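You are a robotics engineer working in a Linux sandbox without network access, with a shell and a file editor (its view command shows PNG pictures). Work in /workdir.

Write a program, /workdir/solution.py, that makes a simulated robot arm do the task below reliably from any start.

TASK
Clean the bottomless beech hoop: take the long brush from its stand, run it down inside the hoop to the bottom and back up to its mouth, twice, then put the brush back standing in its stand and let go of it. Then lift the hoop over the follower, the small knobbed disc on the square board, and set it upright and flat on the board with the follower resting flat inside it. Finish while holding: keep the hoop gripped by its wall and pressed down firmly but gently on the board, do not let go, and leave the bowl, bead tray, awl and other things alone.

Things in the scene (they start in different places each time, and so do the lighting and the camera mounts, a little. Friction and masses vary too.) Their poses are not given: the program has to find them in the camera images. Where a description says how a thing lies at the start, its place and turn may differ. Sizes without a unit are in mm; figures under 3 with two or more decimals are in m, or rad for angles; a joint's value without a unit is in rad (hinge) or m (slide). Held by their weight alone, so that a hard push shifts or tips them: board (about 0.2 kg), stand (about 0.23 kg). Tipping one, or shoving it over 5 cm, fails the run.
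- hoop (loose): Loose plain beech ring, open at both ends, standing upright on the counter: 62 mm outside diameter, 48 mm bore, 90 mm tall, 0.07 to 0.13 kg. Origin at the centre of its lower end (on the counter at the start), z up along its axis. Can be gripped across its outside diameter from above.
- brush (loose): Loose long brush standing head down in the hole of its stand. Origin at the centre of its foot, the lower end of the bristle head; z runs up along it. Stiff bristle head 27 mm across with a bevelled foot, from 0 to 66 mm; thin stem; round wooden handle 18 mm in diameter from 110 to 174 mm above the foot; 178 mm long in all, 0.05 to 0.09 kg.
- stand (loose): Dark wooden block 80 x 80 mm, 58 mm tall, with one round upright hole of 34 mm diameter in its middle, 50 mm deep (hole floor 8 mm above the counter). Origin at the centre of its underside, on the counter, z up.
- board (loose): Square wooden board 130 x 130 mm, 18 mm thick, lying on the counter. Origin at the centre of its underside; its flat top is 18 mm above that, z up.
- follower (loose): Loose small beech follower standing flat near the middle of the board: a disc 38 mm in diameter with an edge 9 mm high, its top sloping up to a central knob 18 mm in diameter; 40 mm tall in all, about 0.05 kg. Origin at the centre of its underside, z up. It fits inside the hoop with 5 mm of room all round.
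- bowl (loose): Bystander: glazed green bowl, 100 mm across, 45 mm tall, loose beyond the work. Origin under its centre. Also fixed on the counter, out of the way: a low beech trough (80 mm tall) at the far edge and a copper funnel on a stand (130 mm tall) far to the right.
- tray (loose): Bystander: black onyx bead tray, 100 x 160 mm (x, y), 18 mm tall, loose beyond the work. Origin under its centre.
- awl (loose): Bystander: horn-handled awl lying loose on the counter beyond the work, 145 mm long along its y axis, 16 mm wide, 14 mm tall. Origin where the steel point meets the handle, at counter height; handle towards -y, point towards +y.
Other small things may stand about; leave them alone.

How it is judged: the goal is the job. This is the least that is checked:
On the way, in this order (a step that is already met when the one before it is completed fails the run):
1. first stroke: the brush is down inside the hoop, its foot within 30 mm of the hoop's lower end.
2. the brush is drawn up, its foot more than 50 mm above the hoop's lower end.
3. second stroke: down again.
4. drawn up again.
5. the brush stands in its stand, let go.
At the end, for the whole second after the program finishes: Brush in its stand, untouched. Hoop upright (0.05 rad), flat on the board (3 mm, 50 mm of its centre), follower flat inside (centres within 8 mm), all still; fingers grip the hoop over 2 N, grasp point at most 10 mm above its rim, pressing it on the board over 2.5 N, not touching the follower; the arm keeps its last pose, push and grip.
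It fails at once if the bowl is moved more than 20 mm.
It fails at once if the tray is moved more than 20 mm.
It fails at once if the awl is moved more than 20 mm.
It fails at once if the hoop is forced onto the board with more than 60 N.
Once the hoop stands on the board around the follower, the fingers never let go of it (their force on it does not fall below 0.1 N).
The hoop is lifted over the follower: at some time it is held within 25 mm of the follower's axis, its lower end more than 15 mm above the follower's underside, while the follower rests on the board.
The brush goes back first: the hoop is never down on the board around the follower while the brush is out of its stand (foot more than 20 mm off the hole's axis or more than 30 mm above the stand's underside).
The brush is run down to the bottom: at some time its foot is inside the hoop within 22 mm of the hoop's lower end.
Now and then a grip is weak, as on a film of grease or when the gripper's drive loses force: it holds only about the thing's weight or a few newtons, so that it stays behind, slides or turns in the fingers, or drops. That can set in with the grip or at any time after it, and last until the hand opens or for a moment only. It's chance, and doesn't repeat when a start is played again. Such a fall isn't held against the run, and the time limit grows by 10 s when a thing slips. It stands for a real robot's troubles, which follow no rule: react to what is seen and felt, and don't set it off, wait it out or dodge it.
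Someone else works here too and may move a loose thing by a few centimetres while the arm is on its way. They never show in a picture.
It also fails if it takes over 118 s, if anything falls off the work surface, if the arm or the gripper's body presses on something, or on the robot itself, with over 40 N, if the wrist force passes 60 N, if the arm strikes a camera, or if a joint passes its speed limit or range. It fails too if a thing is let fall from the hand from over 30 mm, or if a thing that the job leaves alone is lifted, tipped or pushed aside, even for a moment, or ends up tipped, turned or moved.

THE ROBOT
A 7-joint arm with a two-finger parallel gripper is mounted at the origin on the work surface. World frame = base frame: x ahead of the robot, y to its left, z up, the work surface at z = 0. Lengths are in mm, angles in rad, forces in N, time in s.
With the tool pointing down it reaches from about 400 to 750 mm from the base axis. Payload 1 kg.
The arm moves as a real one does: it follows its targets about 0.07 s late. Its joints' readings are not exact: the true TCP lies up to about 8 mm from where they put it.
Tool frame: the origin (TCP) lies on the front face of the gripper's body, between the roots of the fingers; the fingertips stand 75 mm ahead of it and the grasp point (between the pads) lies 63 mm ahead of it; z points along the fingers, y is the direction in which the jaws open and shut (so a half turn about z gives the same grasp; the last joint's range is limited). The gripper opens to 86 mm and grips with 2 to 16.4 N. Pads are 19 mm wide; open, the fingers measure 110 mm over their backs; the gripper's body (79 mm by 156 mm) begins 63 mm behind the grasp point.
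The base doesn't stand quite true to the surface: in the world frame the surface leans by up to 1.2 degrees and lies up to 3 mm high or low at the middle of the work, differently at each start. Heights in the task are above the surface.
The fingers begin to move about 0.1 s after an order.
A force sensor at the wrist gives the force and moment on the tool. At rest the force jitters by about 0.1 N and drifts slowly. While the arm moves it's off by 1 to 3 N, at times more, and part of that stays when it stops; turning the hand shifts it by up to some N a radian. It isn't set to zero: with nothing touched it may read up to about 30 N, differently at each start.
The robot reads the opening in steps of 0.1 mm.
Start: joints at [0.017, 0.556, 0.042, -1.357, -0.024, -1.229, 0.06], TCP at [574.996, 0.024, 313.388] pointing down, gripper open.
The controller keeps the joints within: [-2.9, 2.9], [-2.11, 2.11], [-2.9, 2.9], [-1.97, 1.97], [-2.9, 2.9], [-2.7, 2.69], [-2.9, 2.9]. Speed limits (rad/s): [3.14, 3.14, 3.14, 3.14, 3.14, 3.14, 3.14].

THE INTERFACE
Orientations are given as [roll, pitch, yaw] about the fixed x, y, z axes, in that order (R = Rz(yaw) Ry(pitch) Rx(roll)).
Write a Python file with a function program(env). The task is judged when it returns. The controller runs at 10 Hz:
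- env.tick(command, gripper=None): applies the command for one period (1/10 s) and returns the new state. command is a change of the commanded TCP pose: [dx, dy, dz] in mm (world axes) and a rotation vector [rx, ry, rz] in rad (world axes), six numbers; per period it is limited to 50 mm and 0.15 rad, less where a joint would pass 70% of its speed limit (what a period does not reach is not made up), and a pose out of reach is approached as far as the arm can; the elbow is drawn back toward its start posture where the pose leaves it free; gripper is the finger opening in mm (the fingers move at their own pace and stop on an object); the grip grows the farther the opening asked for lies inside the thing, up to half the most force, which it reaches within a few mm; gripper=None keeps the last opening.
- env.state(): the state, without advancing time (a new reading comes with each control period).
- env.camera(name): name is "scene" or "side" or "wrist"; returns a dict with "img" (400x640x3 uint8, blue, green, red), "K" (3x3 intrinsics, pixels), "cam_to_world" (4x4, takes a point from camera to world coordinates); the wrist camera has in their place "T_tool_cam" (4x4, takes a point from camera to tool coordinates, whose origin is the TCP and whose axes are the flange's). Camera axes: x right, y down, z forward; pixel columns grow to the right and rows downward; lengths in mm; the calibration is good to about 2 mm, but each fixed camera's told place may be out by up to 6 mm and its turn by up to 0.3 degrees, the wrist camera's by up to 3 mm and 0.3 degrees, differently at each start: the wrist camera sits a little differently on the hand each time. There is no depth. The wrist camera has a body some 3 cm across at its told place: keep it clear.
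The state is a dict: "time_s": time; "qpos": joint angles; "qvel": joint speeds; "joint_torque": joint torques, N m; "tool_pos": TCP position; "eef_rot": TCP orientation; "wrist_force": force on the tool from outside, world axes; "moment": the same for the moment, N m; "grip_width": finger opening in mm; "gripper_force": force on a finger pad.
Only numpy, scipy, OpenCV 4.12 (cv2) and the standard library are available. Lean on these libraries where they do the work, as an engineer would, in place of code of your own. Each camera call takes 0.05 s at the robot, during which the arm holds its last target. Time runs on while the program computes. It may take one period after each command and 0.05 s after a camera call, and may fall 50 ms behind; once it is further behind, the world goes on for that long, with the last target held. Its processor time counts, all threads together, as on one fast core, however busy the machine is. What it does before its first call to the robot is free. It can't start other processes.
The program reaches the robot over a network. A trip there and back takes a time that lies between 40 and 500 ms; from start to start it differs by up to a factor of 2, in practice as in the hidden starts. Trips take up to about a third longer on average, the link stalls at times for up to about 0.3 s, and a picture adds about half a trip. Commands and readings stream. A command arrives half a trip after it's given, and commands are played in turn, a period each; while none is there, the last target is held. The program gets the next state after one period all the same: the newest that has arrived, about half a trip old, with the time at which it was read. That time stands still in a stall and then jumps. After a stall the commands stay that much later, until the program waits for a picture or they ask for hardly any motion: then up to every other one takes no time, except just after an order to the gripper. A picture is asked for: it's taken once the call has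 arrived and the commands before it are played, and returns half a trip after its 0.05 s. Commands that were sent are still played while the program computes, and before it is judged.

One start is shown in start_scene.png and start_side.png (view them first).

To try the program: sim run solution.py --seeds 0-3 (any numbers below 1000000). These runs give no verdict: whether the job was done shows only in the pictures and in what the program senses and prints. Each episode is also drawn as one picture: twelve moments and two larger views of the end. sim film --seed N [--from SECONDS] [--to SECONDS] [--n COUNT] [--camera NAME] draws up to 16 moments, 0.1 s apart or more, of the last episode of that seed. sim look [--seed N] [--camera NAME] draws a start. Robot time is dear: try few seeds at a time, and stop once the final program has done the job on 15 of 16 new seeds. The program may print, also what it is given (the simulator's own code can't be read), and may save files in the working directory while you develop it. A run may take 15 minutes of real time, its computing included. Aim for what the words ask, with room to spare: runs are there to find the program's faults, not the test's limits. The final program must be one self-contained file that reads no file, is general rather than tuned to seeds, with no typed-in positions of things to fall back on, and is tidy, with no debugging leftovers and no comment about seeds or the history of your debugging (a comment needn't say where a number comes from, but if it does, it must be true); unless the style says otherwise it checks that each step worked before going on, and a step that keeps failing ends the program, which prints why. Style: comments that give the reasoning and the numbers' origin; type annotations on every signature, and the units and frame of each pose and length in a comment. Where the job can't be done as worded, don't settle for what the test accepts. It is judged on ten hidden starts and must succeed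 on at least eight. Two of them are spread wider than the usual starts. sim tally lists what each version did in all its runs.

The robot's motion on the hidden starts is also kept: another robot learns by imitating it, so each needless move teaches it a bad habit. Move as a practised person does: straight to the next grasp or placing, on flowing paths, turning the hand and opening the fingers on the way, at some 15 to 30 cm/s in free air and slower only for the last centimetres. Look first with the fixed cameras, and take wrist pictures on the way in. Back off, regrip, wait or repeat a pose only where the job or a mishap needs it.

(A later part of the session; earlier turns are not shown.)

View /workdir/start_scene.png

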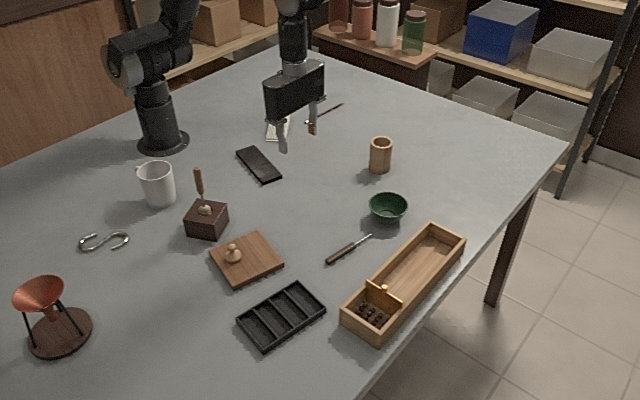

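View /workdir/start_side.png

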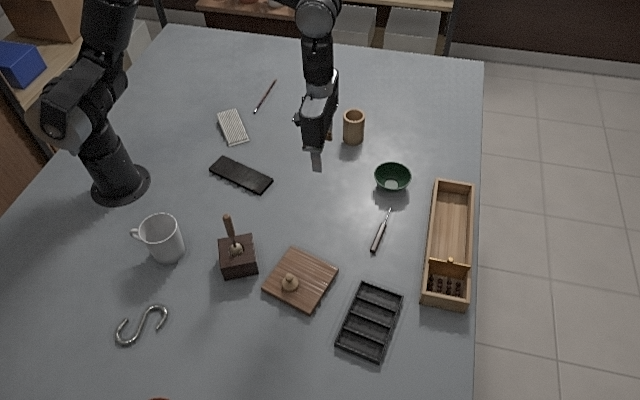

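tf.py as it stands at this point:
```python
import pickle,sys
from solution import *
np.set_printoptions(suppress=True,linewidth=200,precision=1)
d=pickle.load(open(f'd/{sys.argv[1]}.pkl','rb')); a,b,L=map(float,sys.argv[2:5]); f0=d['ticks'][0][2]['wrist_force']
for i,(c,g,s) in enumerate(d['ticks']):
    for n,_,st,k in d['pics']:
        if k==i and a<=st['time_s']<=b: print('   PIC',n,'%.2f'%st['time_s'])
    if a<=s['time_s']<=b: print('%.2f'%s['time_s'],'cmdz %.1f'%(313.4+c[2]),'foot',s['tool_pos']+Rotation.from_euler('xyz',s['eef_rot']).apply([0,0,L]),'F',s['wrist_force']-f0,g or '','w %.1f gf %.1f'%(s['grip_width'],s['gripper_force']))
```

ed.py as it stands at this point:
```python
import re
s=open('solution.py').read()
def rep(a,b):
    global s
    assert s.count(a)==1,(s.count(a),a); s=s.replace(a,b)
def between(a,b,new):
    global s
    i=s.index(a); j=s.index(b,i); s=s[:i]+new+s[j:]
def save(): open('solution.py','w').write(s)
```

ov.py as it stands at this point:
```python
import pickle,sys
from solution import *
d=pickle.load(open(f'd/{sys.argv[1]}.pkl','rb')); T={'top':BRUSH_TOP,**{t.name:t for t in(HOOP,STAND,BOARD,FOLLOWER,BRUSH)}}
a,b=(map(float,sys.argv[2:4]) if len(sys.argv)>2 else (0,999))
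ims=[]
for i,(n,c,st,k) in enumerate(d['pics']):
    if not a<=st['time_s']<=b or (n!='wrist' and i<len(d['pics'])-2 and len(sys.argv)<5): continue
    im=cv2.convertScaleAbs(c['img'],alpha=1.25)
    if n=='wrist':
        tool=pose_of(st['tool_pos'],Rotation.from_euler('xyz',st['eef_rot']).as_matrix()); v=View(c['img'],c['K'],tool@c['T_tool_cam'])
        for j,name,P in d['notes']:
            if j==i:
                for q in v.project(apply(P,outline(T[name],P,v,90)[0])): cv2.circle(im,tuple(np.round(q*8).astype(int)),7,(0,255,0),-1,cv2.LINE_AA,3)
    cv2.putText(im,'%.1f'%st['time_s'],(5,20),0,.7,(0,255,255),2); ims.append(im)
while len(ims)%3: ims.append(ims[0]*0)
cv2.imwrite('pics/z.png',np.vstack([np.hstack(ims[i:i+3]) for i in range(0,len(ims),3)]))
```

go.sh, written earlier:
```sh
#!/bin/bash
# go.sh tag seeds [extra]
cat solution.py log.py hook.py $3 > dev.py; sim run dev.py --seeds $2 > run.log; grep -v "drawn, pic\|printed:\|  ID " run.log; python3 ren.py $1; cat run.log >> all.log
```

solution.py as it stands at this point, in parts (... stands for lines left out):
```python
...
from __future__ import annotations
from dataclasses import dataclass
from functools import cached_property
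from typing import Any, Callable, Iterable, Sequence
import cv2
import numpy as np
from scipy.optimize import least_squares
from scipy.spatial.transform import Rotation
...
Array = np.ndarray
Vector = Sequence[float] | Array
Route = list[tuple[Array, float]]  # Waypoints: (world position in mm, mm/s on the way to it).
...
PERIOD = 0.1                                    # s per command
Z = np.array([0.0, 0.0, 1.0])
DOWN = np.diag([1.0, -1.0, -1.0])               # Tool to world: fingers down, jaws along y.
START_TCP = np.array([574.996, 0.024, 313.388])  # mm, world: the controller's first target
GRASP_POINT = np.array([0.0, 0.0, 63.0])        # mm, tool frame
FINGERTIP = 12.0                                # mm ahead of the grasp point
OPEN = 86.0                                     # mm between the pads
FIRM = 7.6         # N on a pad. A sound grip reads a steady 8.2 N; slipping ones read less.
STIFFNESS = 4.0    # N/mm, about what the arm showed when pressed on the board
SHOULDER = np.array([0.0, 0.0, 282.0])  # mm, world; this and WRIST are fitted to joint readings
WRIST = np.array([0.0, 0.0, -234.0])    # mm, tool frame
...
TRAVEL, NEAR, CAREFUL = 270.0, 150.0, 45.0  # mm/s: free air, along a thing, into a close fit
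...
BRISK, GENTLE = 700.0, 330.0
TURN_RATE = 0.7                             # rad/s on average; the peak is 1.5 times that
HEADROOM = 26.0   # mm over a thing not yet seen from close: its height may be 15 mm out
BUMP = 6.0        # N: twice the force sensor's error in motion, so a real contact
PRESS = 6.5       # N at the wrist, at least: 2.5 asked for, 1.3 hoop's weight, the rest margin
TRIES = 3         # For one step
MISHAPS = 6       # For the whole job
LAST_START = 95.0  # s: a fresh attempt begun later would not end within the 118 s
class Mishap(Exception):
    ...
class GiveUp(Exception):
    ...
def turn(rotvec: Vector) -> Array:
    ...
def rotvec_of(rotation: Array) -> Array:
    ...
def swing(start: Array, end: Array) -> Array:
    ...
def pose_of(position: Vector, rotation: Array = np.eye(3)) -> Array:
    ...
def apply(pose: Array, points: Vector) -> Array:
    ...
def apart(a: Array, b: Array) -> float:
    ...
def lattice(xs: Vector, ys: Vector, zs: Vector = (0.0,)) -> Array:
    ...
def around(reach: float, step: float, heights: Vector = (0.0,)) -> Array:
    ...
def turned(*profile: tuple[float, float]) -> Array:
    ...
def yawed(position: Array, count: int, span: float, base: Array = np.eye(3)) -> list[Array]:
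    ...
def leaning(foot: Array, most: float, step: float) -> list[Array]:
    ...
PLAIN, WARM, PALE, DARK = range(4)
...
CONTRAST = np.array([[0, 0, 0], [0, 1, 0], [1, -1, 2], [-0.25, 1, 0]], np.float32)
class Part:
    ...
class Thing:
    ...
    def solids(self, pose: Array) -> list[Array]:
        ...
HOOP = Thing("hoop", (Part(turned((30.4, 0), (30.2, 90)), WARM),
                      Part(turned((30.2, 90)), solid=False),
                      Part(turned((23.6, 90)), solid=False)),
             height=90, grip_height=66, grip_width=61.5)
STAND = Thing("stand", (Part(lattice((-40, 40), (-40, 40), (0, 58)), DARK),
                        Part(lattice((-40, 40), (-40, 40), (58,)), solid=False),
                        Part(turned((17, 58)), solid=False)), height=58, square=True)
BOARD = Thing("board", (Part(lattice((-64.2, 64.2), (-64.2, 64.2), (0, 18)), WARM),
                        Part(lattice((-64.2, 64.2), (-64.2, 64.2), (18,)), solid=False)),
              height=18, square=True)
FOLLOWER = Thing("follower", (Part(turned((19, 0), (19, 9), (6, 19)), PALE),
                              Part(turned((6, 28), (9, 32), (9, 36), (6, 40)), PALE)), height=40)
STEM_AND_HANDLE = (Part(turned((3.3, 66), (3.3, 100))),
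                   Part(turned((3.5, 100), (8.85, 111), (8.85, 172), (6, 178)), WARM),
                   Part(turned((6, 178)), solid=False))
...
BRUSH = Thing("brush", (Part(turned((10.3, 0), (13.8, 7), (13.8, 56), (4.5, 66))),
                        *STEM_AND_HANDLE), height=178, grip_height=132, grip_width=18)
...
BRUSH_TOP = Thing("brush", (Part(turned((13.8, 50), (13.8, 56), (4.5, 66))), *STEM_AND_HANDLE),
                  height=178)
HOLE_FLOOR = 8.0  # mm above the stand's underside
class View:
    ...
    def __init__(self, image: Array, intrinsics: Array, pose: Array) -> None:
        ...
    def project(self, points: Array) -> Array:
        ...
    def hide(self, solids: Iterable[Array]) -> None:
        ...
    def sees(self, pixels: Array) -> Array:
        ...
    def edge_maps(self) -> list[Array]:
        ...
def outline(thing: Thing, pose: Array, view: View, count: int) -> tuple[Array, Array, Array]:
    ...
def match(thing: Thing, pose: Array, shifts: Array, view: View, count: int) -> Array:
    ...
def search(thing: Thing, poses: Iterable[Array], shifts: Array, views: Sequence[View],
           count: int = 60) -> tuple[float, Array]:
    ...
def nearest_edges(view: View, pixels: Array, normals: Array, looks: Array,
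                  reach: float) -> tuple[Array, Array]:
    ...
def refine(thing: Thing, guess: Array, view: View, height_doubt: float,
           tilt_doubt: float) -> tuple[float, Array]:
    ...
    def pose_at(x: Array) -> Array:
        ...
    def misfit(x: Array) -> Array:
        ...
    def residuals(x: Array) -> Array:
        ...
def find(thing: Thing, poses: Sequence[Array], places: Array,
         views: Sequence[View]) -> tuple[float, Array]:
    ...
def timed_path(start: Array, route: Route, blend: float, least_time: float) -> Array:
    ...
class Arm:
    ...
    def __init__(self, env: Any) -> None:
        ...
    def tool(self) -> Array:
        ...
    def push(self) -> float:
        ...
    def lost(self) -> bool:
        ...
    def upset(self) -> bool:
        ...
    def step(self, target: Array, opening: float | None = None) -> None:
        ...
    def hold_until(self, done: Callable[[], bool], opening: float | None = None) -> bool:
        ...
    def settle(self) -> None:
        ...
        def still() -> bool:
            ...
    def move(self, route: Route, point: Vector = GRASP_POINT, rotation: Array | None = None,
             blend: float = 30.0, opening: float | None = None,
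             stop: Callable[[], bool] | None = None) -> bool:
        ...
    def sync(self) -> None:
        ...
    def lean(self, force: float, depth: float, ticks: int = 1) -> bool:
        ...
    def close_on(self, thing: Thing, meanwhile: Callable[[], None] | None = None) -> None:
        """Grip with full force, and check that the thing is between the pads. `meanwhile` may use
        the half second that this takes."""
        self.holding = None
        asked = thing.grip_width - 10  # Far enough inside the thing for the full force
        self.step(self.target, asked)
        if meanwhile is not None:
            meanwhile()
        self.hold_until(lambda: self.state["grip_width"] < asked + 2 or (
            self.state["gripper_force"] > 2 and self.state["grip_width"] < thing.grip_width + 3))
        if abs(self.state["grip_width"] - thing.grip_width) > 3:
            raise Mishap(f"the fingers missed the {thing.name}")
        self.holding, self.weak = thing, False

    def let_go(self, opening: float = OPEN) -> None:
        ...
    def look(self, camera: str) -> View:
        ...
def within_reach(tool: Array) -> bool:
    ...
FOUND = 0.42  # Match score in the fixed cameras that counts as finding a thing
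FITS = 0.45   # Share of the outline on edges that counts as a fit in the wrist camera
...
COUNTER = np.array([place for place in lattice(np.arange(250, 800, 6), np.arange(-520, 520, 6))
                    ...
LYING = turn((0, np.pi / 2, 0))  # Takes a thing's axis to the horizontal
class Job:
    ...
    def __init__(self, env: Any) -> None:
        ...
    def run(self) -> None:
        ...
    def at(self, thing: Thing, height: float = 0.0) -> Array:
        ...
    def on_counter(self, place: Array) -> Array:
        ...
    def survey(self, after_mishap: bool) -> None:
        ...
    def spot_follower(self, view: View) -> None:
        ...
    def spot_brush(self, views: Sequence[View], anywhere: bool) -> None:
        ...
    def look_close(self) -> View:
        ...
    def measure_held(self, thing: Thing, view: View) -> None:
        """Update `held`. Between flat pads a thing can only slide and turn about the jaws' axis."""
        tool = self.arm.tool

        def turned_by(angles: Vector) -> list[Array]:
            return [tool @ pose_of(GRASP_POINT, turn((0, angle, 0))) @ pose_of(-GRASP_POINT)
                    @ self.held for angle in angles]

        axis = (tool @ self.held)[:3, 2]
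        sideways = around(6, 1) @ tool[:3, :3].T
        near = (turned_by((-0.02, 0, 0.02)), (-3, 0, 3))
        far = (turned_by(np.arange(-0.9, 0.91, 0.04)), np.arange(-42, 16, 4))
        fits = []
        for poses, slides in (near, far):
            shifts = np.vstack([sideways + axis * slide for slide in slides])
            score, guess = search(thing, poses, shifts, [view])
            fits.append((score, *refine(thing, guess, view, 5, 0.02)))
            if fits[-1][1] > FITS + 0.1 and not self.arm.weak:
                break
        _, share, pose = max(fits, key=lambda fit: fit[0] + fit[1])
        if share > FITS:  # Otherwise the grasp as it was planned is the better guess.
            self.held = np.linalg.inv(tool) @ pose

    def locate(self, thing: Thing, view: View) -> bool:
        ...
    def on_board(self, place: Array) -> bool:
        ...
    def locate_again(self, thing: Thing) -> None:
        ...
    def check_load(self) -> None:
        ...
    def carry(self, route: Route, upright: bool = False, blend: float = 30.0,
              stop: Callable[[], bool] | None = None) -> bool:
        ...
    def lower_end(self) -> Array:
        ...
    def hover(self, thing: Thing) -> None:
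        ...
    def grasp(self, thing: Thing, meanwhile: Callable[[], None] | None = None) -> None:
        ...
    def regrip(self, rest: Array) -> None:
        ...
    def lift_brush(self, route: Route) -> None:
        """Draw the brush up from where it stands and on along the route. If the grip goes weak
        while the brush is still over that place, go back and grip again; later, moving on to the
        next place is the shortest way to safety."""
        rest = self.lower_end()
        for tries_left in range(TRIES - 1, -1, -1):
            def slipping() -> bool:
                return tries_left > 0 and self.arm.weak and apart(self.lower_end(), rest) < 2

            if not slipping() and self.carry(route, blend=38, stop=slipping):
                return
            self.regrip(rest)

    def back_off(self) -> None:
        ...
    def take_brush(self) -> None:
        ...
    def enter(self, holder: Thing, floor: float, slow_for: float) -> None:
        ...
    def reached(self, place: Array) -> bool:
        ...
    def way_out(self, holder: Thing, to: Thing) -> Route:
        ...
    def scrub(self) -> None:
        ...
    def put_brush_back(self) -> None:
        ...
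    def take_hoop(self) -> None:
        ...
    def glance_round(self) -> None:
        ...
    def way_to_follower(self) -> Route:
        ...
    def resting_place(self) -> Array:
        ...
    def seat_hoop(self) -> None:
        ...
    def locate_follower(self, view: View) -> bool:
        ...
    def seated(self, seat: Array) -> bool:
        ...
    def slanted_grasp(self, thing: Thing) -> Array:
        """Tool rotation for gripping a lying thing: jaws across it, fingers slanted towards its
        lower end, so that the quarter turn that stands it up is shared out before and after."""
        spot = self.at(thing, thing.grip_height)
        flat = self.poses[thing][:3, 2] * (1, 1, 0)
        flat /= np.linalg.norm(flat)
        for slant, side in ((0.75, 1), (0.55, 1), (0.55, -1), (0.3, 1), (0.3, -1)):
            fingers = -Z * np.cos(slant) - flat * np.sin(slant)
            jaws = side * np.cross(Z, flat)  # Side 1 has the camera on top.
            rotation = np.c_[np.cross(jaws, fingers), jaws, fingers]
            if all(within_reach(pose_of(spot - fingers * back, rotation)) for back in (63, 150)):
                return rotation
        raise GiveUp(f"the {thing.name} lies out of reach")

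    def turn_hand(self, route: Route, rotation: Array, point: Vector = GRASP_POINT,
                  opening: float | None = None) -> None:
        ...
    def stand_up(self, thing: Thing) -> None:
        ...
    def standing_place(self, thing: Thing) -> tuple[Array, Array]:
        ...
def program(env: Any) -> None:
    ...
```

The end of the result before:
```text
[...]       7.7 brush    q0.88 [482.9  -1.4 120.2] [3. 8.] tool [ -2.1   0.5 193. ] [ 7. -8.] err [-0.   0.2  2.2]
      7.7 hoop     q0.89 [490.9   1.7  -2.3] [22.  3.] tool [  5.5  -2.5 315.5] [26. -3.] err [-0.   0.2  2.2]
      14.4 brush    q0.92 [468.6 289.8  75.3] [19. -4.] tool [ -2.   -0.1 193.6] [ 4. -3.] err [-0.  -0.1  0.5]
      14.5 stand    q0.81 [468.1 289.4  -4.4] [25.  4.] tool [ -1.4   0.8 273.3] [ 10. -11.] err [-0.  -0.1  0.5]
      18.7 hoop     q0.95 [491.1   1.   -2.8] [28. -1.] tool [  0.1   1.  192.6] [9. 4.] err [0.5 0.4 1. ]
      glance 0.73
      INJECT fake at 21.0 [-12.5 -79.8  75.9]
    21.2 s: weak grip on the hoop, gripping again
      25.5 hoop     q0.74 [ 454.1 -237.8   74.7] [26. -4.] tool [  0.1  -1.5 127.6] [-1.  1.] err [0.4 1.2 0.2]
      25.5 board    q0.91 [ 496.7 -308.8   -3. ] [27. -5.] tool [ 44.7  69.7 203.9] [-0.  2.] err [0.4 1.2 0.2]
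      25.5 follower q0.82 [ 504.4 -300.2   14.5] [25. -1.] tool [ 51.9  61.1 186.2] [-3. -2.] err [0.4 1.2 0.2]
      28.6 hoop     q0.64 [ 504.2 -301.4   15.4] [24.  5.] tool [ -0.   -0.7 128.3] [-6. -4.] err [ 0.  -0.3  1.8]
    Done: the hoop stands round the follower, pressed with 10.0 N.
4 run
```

```bash
cd /workdir; python3 tf.py c2 4.8 11.5 195 | awk 'NR%2==0' | cut -c1-110
```

View /workdir/pics/film_27_1.png

```text
4.92 cmdz 198.7 foot [518.4 368.7   3.6] F [ 0.  -1.2  0.8]  w 17.8 gf 6.0
5.10 cmdz 205.8 foot [518.5 368.9   3.6] F [ 0.3 -0.1  0.6]  w 17.7 gf 8.2
5.31 cmdz 224.5 foot [515.6 366.8   3.7] F [-0.4  0.4 -1.3]  w 17.7 gf 8.2
5.52 cmdz 253.7 foot [516.2 366.1  20.5] F [-2.2 -0.5 -0.6]  w 17.7 gf 8.2
5.71 cmdz 289.0 foot [518.4 366.5  49.9] F [ 1.5 -0.6 -0.9]  w 17.7 gf 8.2
5.92 cmdz 307.9 foot [517.3 367.5  86.5] F [-0.7 -1.7 -0.6]  w 17.7 gf 8.2
6.10 cmdz 311.0 foot [517.5 359.1 110.4] F [-1.   0.5 -1.2]  w 17.7 gf 8.2
6.28 cmdz 311.0 foot [511.9 333.  117.1] F [-0.1  0.3 -1.4]  w 17.7 gf 8.2
6.51 cmdz 311.0 foot [505.6 275.  118.4] F [ 0.2 -0.5 -0.4]  w 17.7 gf 8.2
6.72 cmdz 311.0 foot [498.9 220.7 118.9] F [ 2.   1.2 -3.3]  w 17.7 gf 8.2
6.91 cmdz 311.0 foot [492.6 170.7 119.1] F [-1.4  0.3  1.2]  w 17.7 gf 8.2
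7.12 cmdz 311.0 foot [486.  116.3 119.4] F [ 2.3  0.7 -0.1]  w 17.7 gf 8.2
7.31 cmdz 311.0 foot [479.9  67.8 119.6] F [-0.4 -0.9 -0.3]  w 17.7 gf 8.2
7.52 cmdz 311.0 foot [475.6  33.2 119.5] F [ 0.8 -0.4 -1.1]  w 17.7 gf 8.2
8.02 cmdz 309.0 foot [472.8  23.7 117.2] F [-0.2 -0.3 -0.9]  w 17.7 gf 8.2
8.22 cmdz 298.3 foot [472.9  23.5 116.5] F [-0.2 -0.4 -0.8]  w 17.7 gf 8.2
8.43 cmdz 277.1 foot [469.6  23.2 107.2] F [ 0.9 -1.1 -0.7]  w 17.7 gf 8.2
8.62 cmdz 249.6 foot [466.4  24.5  87.6] F [-0.6 -0.6 -2.2]  w 17.7 gf 8.2
8.82 cmdz 223.3 foot [465.8  25.6  59.4] F [-0.9 -0.9 -0.9]  w 17.7 gf 8.2
9.03 cmdz 206.0 foot [465.2  25.8  32.4] F [-1.1 -1.  -1.3]  w 17.7 gf 8.2
9.22 cmdz 199.8 foot [464.9  24.9  13.1] F [ 0.6 -0.4 -2.8]  w 17.7 gf 8.2
9.43 cmdz 199.5 foot [465.2  25.9   5.6] F [-0.3 -0.  -0.6]  w 17.7 gf 8.2
9.62 cmdz 199.5 foot [465.6  26.2   4.7] F [-0.5 -0.4 -0.9]  w 17.7 gf 8.2
9.82 cmdz 199.5 foot [465.6  26.4   4.7] F [-0.3 -0.3 -0.7]  w 17.7 gf 8.2
10.03 cmdz 199.5 foot [465.6  26.4   4.7] F [-0.5 -0.  -0.7]  w 17.7 gf 8.2
10.22 cmdz 199.5 foot [465.6  26.5   4.7] F [-0.3 -0.3 -0.9]  w 17.7 gf 8.2
10.43 cmdz 199.5 foot [465.8  26.4   4.8] F [-0.4 -0.4  0.2]  w 24.1 gf 0.0
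10.62 cmdz 196.2 foot [465.4  26.4   4.3] F [-0.3 -0.3 -0.3]  w 25.0 gf 0.0
10.82 cmdz 194.8 foot [465.1  26.5   1.9] F [-0.3 -0.6 -0.2]  w 25.0 gf 0.0
11.02 cmdz 194.8 foot [464.9  26.4  -0.4] F [-0.3 -0.5 -0.2]  w 25.0 gf 0.0
11.23 cmdz 194.8 foot [465.2  26.7  -0.5] F [-0.2 -0.6 -0.1]  w 17.7 gf 8.2
11.43 cmdz 200.9 foot [465.2  27.3  -0.5] F [-0.2 -0.4  0.2]  w 17.7 gf 8.2
```

```text
The path /workdir/pics/film_27_1.png does not exist. Please provide a valid path.
```

```bash
cd /workdir; cat > p4.py <<'E'
from ed import *
between('''        self.hold_until(lambda: self.state["grip_width"] < asked + 2''',"        if abs(self.state",'''        touching: set[float] = set()  # Times of the readings with the pads on the thing

        def closed() -> bool:
            width, force = self.state["grip_width"], self.state["gripper_force"]
            if force > 0.3 and width < thing.grip_width + 3:
                touching.add(self.state["time_s"])
            # A sound grip is up to its force by the second such reading.
            return width < asked + 2 or (force > FIRM and bool(touching)) or len(touching) > 2

        self.hold_until(closed)
''')
rep('''        rest = self.lower_end()
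        for tries_left''','''        rest = self.lower_end()
        if self.holder is HOOP:
            rest[2] = self.at(HOOP)[2]  # A stroke ends a little above the counter.
        for tries_left''')
rep('''        if share > FITS:  # Otherwise the grasp as it was planned is the better guess.
            self.held = np.linalg.inv(tool) @ pose
''','''        if share < FITS:  # The grasp as it was planned is then the better guess.
            return
        # One picture gives the slide along the axis only to some 4 mm, so less is taken as none.
        slide = np.dot(pose[:3, 3] - apply(tool, self.held[:3, 3]), axis)
        if abs(slide) < 5 and not self.arm.weak:
            _, pose = refine(thing, pose_of(-axis * slide) @ pose, view, 0.1, 0.02)
        self.held = np.linalg.inv(tool) @ pose
''')
rep("((0.75, 1), (0.55, 1), (0.55, -1), (0.3, 1), (0.3, -1))","((0.75, 1), (0.5, 1), (0.5, -1), (0.25, 1), (0.25, -1), (0, 1), (0, -1))")
save()
E
python3 p4.py; ls -t pics | head -5; python3 ov.py c1 6 20 all
```

View /workdir/pics/z.png

```text
film_38_4.png
film_38_3.png
film_38_2.png
film_38_1.png
z.png
```

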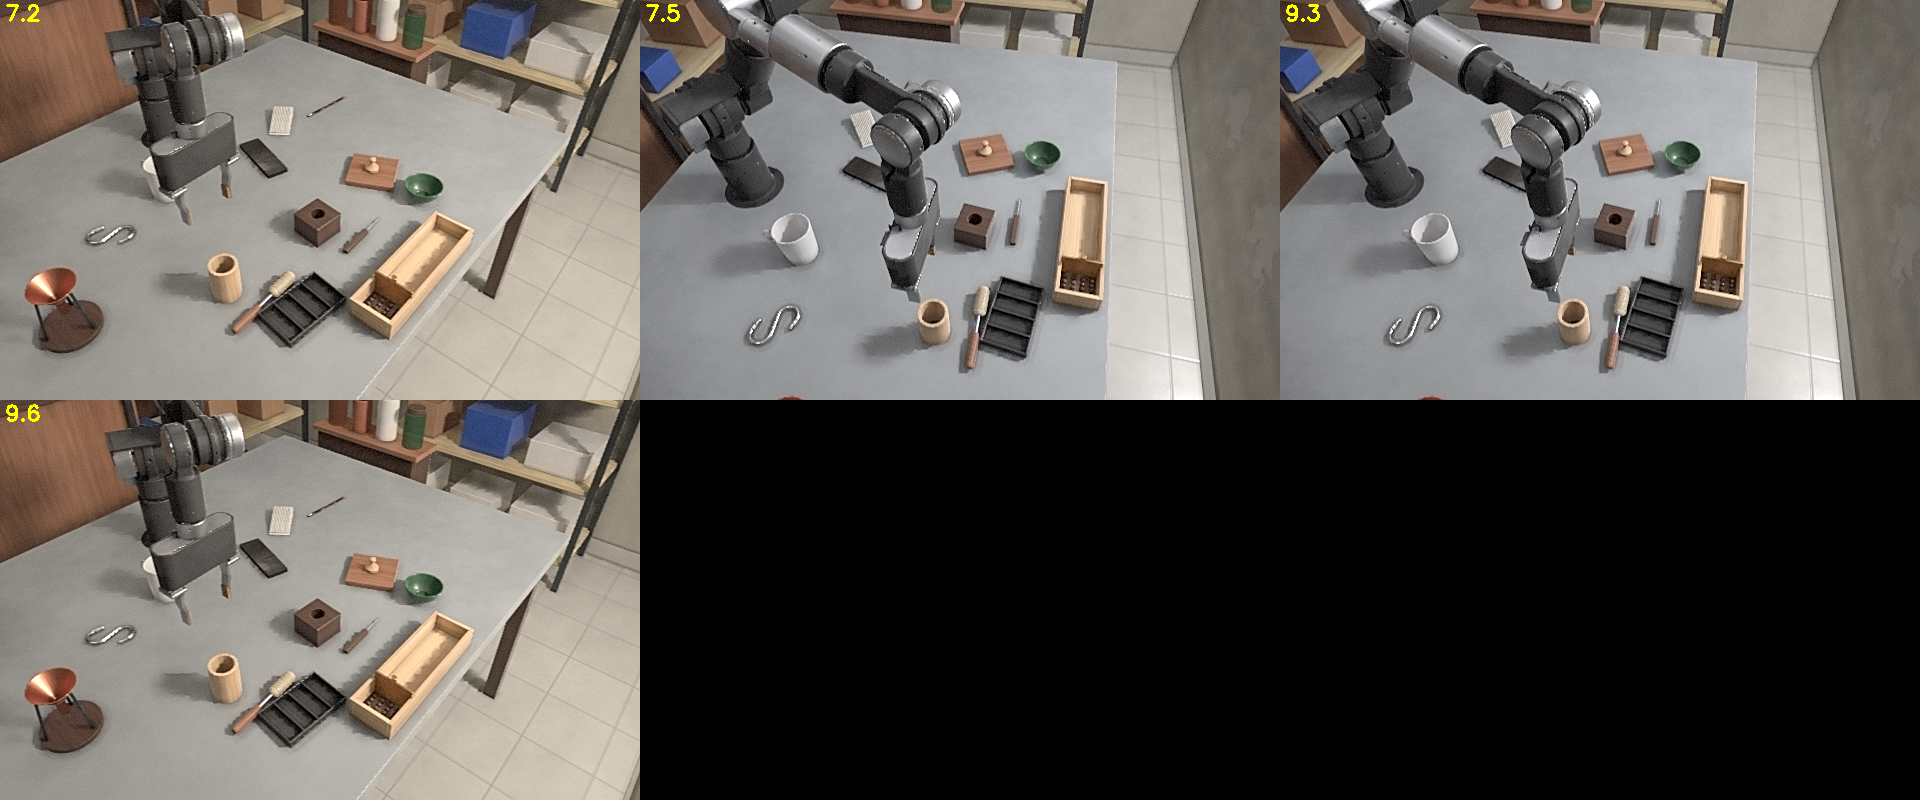

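```bash
cd /workdir; cat inj0.py > inj.py; cat >> inj.py <<'E'
SPEC={6:('brush','drop',lambda n,xy,z:xy>90),
7:('brush','drop',lambda n,xy,z:xy>300),
8:('hoop','drop',lambda n,xy,z:xy>200),
9:('brush','drop',lambda n,xy,z:xy>400 and z>95 and n>25 and (I.__dict__.get('x') or True))}
E
./go.sh c 6-9 inj.py | cut -c1-150
```

```text
seed 6: ran (103.92 s, 1.68 s of it while the program computed)
  peaks (forces smoothed over 0.04 s; joint_speed as a share of its limit): {'wrist_N': 50.67, 'joint_speed': 0.71}
      2.7 stand    q0.71 [ 489.  -168.2   -1.2] [-3.  3.] tool [ -1.   -1.6 288.6] [-2. -3.] err [0.2 0.5 0.4]
      2.7 brush    q0.77 [ 489.9 -167.1    6.9] [ 13. -14.] tool [ -0.1  -2.8 280.5] [14. 14.] err [0.2 0.5 0.4]
      INJECT drop at 6.1 [ -6.5 112.6 109.1]
    7.3 s: the brush slipped out of the fingers
      find board 0.81 [622.1  84.    0. ] [0. 0. 1.]
      find stand 0.85 [ 488.7 -169.1    0. ] [0. 0. 1.]
      find hoop 0.90 [470.5 219.1   0. ] [0. 0. 1.]
      find brush 0.15 [ 491.5 -163.     8. ] [ 0.  -0.1  1. ]
      find brush 0.22 [479.  192.1   0. ] [ 0.  -0.3  1. ]
      find brush 0.73 [493.   11.9  12. ] [0.1 1.  0. ]
    9.2 s: the brush lies on its side, standing it up
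      15.9 brush    q0.93 [495.    6.1  12.5] [ 94. 995.] tool [ 65.9  18.7 253.7] [-719.   24.] err [ 12.9 -12.6  24.5]
    16.5 s: the hand bumped into something at the lying brush
      find board 0.81 [621.1  83.    0. ] [0. 0. 1.]
      find stand 0.85 [ 488.8 -168.2    0. ] [0. 0. 1.]
      find hoop 0.78 [267.4 453.1  31. ] [1.  0.3 0. ]
      find brush 0.14 [ 491.4 -164.2    8. ] [ 0.  -0.1  1. ]
      find brush 0.23 [255.4 459.1   0. ] [ 0.3 -0.   1. ]
      find brush 0.78 [492.9  14.8  12. ] [0.1 1.  0. ]
    20.1 s: the hoop lies on its side, standing it up
      26.4 hoop     q0.61 [356.2 451.9  37.7] [-979. -205.] tool [ 61.2  24.2 155.8] [-967.  -55.] err [0.1 0.1 0.3]
      32.0 hoop     q0.77 [311.  443.   48.3] [34. -0.] tool [64.5  0.2 81. ] [-961.  -11.] err [0.4 0.1 0.4]
      32.0 hoop     q0.75 [310.5 443.1  48.9] [59. -4.] tool [63.7  0.3 81.3] [-953.  -15.] err [0.4 0.1 0.4]
      33.0 hoop     q0.78 [311.7 442.3  27.4] [-14.   8.] tool [64.3  0.3 81.4] [-959.  -16.] err [-0.3 -0.2 -1. ]
      33.0 hoop     q0.71 [311.3 442.4  27.8] [2. 3.] tool [63.8  0.4 81.6] [-954.  -17.] err [-0.3 -0.2 -1. ]
      33.9 hoop     q0.77 [310.9 442.8  18.8] [-5.  4.] tool [64.   0.4 81.6] [-955.  -17.] err [-1.2  0.5  0.3]
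      33.9 hoop     q0.77 [310.8 442.8  19. ] [-1.  5.] tool [63.8  0.5 81.7] [-954.  -20.] err [-1.2  0.5  0.3]
    39.7 s: the brush lies on its side, standing it up
      45.5 brush    q0.94 [494.6   5.2  12.3] [ 90. 995.] tool [104.3  -2.9 243.3] [-764.   41.] err [ 0.1 -0.1  0.1]
      55.2 brush    q0.82 [556.3 -43.4  52. ] [  8. -25.] tool [ 94.3  -2.  150.6] [-751.   15.] err [0.1 0.3 0.1]
      55.2 brush    q0.78 [553.9 -42.1  49. ] [-16. -14.] tool [ 94.9  -1.6 154.6] [-768.   20.] err [0.1 0.3 0.1]
      56.3 brush    q0.78 [555.3 -44.9  31.1] [18. -8.] tool [ 94.4  -1.9 151.4] [-756.   17.] err [ 0.1  0.  -0.1]
      56.3 brush    q0.79 [553.  -44.   28.8] [11. -0.] tool [ 94.7  -1.4 154.7] [-763.   14.] err [ 0.1  0.  -0.1]
      57.3 brush    q0.85 [555.4 -44.9  20.8] [ 23. -15.] tool [ 94.3  -1.8 152. ] [-744.   14.] err [ 0.3  0.  -0.1]
      57.3 brush    q0.82 [553.6 -44.   18.7] [ 27. -18.] tool [ 94.5  -1.6 154.9] [-741.   14.] err [ 0.3  0.  -0.1]
      71.1 brush    q0.92 [551.6 -43.9  -4.7] [ 16. -18.] tool [ -3.    0.4 282. ] [20. 18.] err [ 0.3  0.5 -0.5]
      77.2 brush    q0.90 [311.1 445.  118. ] [  9. -11.] tool [ -0.6  -1.3 191.7] [11.  9.] err [-0.9  0.9 -0.1]
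      77.2 brush    q0.91 [310.4 444.9 114.7] [ -1. -12.] tool [ -1.3  -1.1 195. ] [ 1. 10.] err [-0.9  0.9 -0.1]
      77.2 hoop     q0.96 [305.8 444.9   5.9] [20. -0.] tool [ -6.1  -1.  303.8] [23. -1.] err [-0.9  0.9 -0.1]
      85.3 brush    q0.92 [ 490.2 -166.6   87.6] [33. -1.] tool [ -0.5  -1.5 190.3] [17.  9.] err [-0.1  0.9  0.1]
      85.3 brush    q0.89 [ 489.3 -166.9   82.9] [15. -2.] tool [ -1.3  -1.2 195. ] [-0. 11.] err [-0.1  0.9  0.1]
      85.4 stand    q0.84 [ 487.6 -166.8   -0.1] [26. -5.] tool [ -1.8  -2.  278. ] [10. 13.] err [-0.1  0.9  0.1]
      91.2 hoop     q0.92 [306.4 443.7   5.6] [26.  1.] tool [  1.    1.4 191.2] [ 8. -2.] err [-0.1  0.1 -0.1]
      glance 0.76
      95.8 hoop     q0.75 [585.1 151.   72.5] [36. -2.] tool [ -0.9  -0.6 128.7] [13.  2.] err [-0.4  1.1  0. ]
      95.8 hoop     q0.71 [585.1 151.1  72.3] [35. -4.] tool [ -0.9  -0.7 129. ] [12.  4.] err [-0.4  1.1  0. ]
      95.9 board    q0.90 [616.8  82.9  -3.1] [25.  7.] tool [ 32.4  67.5 203.6] [ 2. -7.] err [-0.4  1.1  0. ]
      95.9 follower q0.63 [621.3  85.8  14.5] [28.  3.] tool [ 36.4  64.7 185.9] [ 5. -3.] err [-0.4  1.1  0. ]
      100.5 hoop     q0.42 [616.   81.    7.3] [ 38. -14.] tool [ -7.5   3.4 130.6] [29. 21.] err [ 0.7 -0.4  3. ]
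      100.6 hoop     q0.75 [621.5  84.8  16.5] [45.  5.] tool [ -2.1  -0.3 121.3] [36.  2.] err [ 0.7 -0.4  3. ]
    Done: the hoop stands round the follower, pressed with 13.1 N.
seed 7: stopped at 16.77 s: the arm or the gripper's body pressed on something with over 40 N (gripper body/arm wrist3 on hoop_c7) (16.77 s, 0.9 s of 
  peaks (forces smoothed over 0.04 s; joint_speed as a share of its limit): {'wrist_N': 41.71, 'joint_speed': 0.32}
      2.7 stand    q0.87 [422.4 237.    0.1] [ 0. -1.] tool [ -1.6  -0.5 288.1] [3. 1.] err [ 0.4 -1.1  1.2]
      2.7 brush    q0.72 [422.  238.    8.1] [  2. -19.] tool [ -2.   -1.5 280.1] [ 5. 19.] err [ 0.4 -1.1  1.2]
      INJECT drop at 6.7 [  94.1 -288.9  107.9]
    7.6 s: the brush slipped out of the fingers
      find board 0.85 [557.8  89.1   0. ] [0. 0. 1.]
      find stand 0.75 [418. 246.   0.] [0. 0. 1.]
      find hoop 0.92 [ 607. -333.    0.] [0. 0. 1.]
      find brush 0.11 [421.  257.9   8. ] [0.1 0.  1. ]
      find brush 0.39 [ 592. -321.    0.] [0. 0. 1.]
      find brush 0.58 [ 531.  -122.2   12. ] [ 0.3 -1.   0. ]
    9.4 s: the brush lies on its side, standing it up
      15.7 brush    q0.86 [ 541.1 -120.1    0.9] [ 186. -982.] tool [109.6  10.3 220.8] [-892.  -75.] err [-0.   0.3  0.1]
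    16.6 s: the hand bumped into something at the lying brush
seed 8: ran (35.65 s, 0.82 s of it while the program computed)
  peaks (forces smoothed over 0.04 s; joint_speed as a share of its limit): {'wrist_N': 10.72, 'joint_speed': 0.18}
      2.1 stand    q0.77 [606.7 -84.9  -5.5] [3. 0.] tool [ -7.  -13.5 292.7] [ 3. -1.] err [0.2 0.7 0.3]
      2.1 brush    q0.78 [605.6 -83.9   2.6] [15. -5.] tool [ -8.  -14.5 284.7] [15.  4.] err [0.2 0.7 0.3]
      7.2 brush    q0.89 [570.  287.6 115.9] [ 5. 13.] tool [ -2.   -0.2 195.6] [  5. -13.] err [ 0.1 -0.7  0.5]
      7.2 brush    q0.87 [570.  287.5 116.5] [ 7. 15.] tool [ -2.   -0.1 195. ] [  8. -15.] err [ 0.1 -0.7  0.5]
      7.3 hoop     q0.95 [563.  305.5  -3.9] [19.  2.] tool [ -9.  -18.1 315.4] [19. -2.] err [ 0.1 -0.7  0.5]
      14.6 brush    q0.91 [607.  -83.5  78.4] [15. -3.] tool [ -1.9  -0.6 195.7] [  5. -11.] err [-0.1  0.7  0.6]
      14.7 brush    q0.89 [607.2 -83.5  79.1] [17. -2.] tool [ -1.8  -0.6 195. ] [  7. -12.] err [-0.1  0.7  0.6]
      14.7 stand    q0.94 [603.7 -82.3  -5.6] [15.  4.] tool [ -4.4  -0.7 279.7] [  5. -18.] err [-0.1  0.7  0.6]
      19.4 hoop     q0.91 [563.2 304.3  -4.4] [24.  1.] tool [  0.2   0.1 192.2] [6. 1.] err [ 0.5 -1.   0.6]
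      glance 0.77
      INJECT drop at 22.2 [ -46.9 -208.5   77.4]
    22.7 s: weak grip on the hoop, gripping again
    23.2 s: the hoop slipped out of the fingers
      find board 0.91 [ 503. -259.    0.] [0. 0. 1.]
      find stand 0.76 [610.1 -99.2   0. ] [0. 0. 1.]
      find hoop 0.84 [515.5  49.1   0. ] [0. 0. 1.]
      find brush 0.61 [606.1 -91.2   8. ] [0. 0. 1.]
      find brush 0.32 [505.7  30.9   0. ] [-0.2 -0.   1. ]
      26.3 hoop     q0.91 [507.4  62.7  -2.7] [24. -4.] tool [ -5.1 -14.  190. ] [0. 6.] err [-0.1 -0.3 -0.1]
      glance 0.52
      30.0 hoop     q0.79 [ 450.9 -193.9   68.2] [20. -5.] tool [ -0.2  -2.3 133.1] [-2. -0.] err [0.1 0.8 0.5]
      30.0 hoop     q0.65 [ 451.6 -193.8   72.4] [32.  1.] tool [  0.4  -2.5 129. ] [10. -6.] err [0.1 0.8 0.5]
      30.1 board    q1.00 [ 500.2 -247.2   -3.3] [21. -3.] tool [ 50.7  51.3 203.3] [-2. -3.] err [0.1 0.8 0.5]
      30.1 follower q0.78 [ 478.5 -247.    14.7] [21. -1.] tool [ 28.6  51.1 185.8] [-2. -4.] err [0.1 0.8 0.5]
      32.6 hoop     q0.72 [ 476.5 -248.8   14.4] [33. -0.] tool [ -2.8  -1.5 134. ] [21. -8.] err [ 1.  -0.6  2.6]
    Done: the hoop stands round the follower, pressed with 10.8 N.
seed 9: ran (82.34 s, 1.94 s of it while the program computed)
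  peaks (forces smoothed over 0.04 s; joint_speed as a share of its limit): {'wrist_N': 12.61, 'joint_speed': 0.71}
      2.8 stand    q0.71 [618.1 195.   -5.7] [7. 3.] tool [  0.8  -2.9 292.9] [ 8. -3.] err [ 0.2 -0.8  0.3]
      2.8 brush    q0.81 [618.4 196.3   2.3] [19.  4.] tool [  1.2  -4.2 285. ] [19. -3.] err [ 0.2 -0.8  0.3]
      INJECT drop at 7.4 [ -30.5 -407.9  113.7]
      8.3 brush    q0.14 [ 591.4 -236.6  114.9] [-7. -3.] tool [  3.2  -6.3 196.7] [-6.  3.] err [0.1 1.  0.5]
      8.5 brush    q0.15 [ 559.9 -238.4   98.7] [168.  12.] tool [-28.4  -4.5 212.8] [169. -12.] err [0.1 1.  0.5]
      8.5 hoop     q0.92 [ 590.9 -241.5   -2.4] [18.  1.] tool [  2.5  -1.2 313.9] [19. -2.] err [0.1 1.  0.5]
    9.1 s: the brush slipped out of the fingers
      find board 0.84 [544.7 -42.3   0. ] [0. 0. 1.]
      find stand 0.80 [612. 191.   0.] [0. 0. 1.]
      find hoop 0.78 [ 585.  -243.9    0. ] [0. 0. 1.]
      find brush 0.07 [614.7 195.6   8. ] [ 0.  -0.1  1. ]
      find brush 0.47 [ 564.4 -228.     0. ] [ 0.1 -0.1  1. ]
      find brush 0.57 [696.   90.5  12. ] [ 0.3 -1.   0. ]
    11.8 s: the brush lies on its side, standing it up
      18.2 brush    q0.40 [713.6 103.8   0.4] [ 154. -987.] tool [135.4  20.9 187.4] [-973. -105.] err [-0.3 -0.8 -0.1]
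      25.8 brush    q0.59 [737.7  25.9  47.7] [-27.  16.] tool [118.1   0.5 115.1] [-976.   13.] err [-0.1  0.4 -0.1]
      27.0 brush    q0.57 [725.6  13.6  22.4] [16. -1.] tool [118.9   0.1 112.5] [-975.   12.] err [ 0.  -0.3  0. ]
      27.0 brush    q0.63 [728.1  16.6  22.7] [  2. -18.] tool [117.8   0.8 116.3] [-970.    8.] err [ 0.  -0.3  0. ]
      27.9 brush    q0.60 [731.7  20.5  13.4] [ -5. -21.] tool [115.2   1.4 122.3] [-962.    5.] err [-0.1 -0.1 -0.1]
      27.9 brush    q0.56 [732.2  21.3  12.4] [-14. -33.] tool [115.9   1.7 123.4] [-958.    2.] err [-0.1 -0.1 -0.1]
      51.0 brush    q0.19 [743.7  43.5  -6.9] [ 22. -25.] tool [ 19.8 -27.5 278.3] [ 5. 25.] err [ 0.2 -0.1  0. ]
    51.0 s: the wrist camera does not show the brush
      find board 0.92 [542.  -43.1   0. ] [0. 0. 1.]
      find stand 0.82 [614.  191.8   0. ] [0. 0. 1.]
      find hoop 0.80 [ 586.  -244.9    0. ] [0. 0. 1.]
      find brush 0.36 [620.  214.8   8. ] [0.  0.1 1. ]
      find brush 0.47 [ 565.4 -230.5    0. ] [ 0.1 -0.1  1. ]
      find brush 0.42 [ 590.2 -252.     0. ] [0. 0. 1.]
      56.0 hoop     q0.81 [ 588.  -243.2   -0.3] [17. -0.] tool [  9.4   5.  275.9] [4. 5.] err [-5.   7.9 -1. ]
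      56.2 brush    q0.70 [ 590.1 -252.9   -0.3] [28.  7.] tool [ 11.6  14.7 276. ] [15. -3.] err [-5.   7.9 -1. ]
      67.2 brush    q0.88 [611.4 199.3  76.7] [-0. 31.] tool [  7.1   3.9 193.7] [-11. -28.] err [-10.9  12.1  -2.9]
      67.2 brush    q0.92 [611.3 199.2  75.4] [-6. 31.] tool [  7.   4. 195.] [-16. -27.] err [-10.9  12.1  -2.9]
      67.3 stand    q0.88 [615.6 194.2  -2.4] [20.  2.] tool [ 12.2   8.7 272.8] [10.  1.] err [-10.9  12.1  -2.9]
      72.5 hoop     q0.92 [ 589.4 -244.4    2. ] [19.  3.] tool [  2.1  -4.1 190.1] [ 2. -3.] err [-0.1 -5.1  1.3]
      glance 0.78
      76.1 hoop     q0.84 [501.1 -74.5  78. ] [19.  6.] tool [ -1.3   0.1 128.1] [ 2. -2.] err [ 1.2  3.5 -1.1]
      76.1 hoop     q0.80 [500.8 -75.1  77.2] [17. 13.] tool [ -1.6   0.7 129. ] [-1. -9.] err [ 1.2  3.5 -1.1]
      76.2 board    q0.96 [545.  -45.5  -1.1] [16.  3.] tool [ 44.3 -28.8 206.3] [-1.  1.] err [ 1.2  3.5 -1.1]
      76.2 follower q0.73 [539.3 -27.   16.3] [19.  1.] tool [ 38.4 -47.3 189. ] [1. 3.] err [ 1.2  3.5 -1.1]
      78.9 hoop     q0.67 [540.5 -23.4  18.1] [22. 19.] tool [ -2.2   1.9 128.2] [  6. -26.] err [1.4 4.7 0.2]
      78.9 hoop     q0.73 [538.5 -23.1  17.4] [39. 13.] tool [ -4.2   1.6 128.9] [ 23. -20.] err [1.4 4.7 0.2]
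    Done: the hoop stands round the follower, pressed with 8.3 N.
4 run
```

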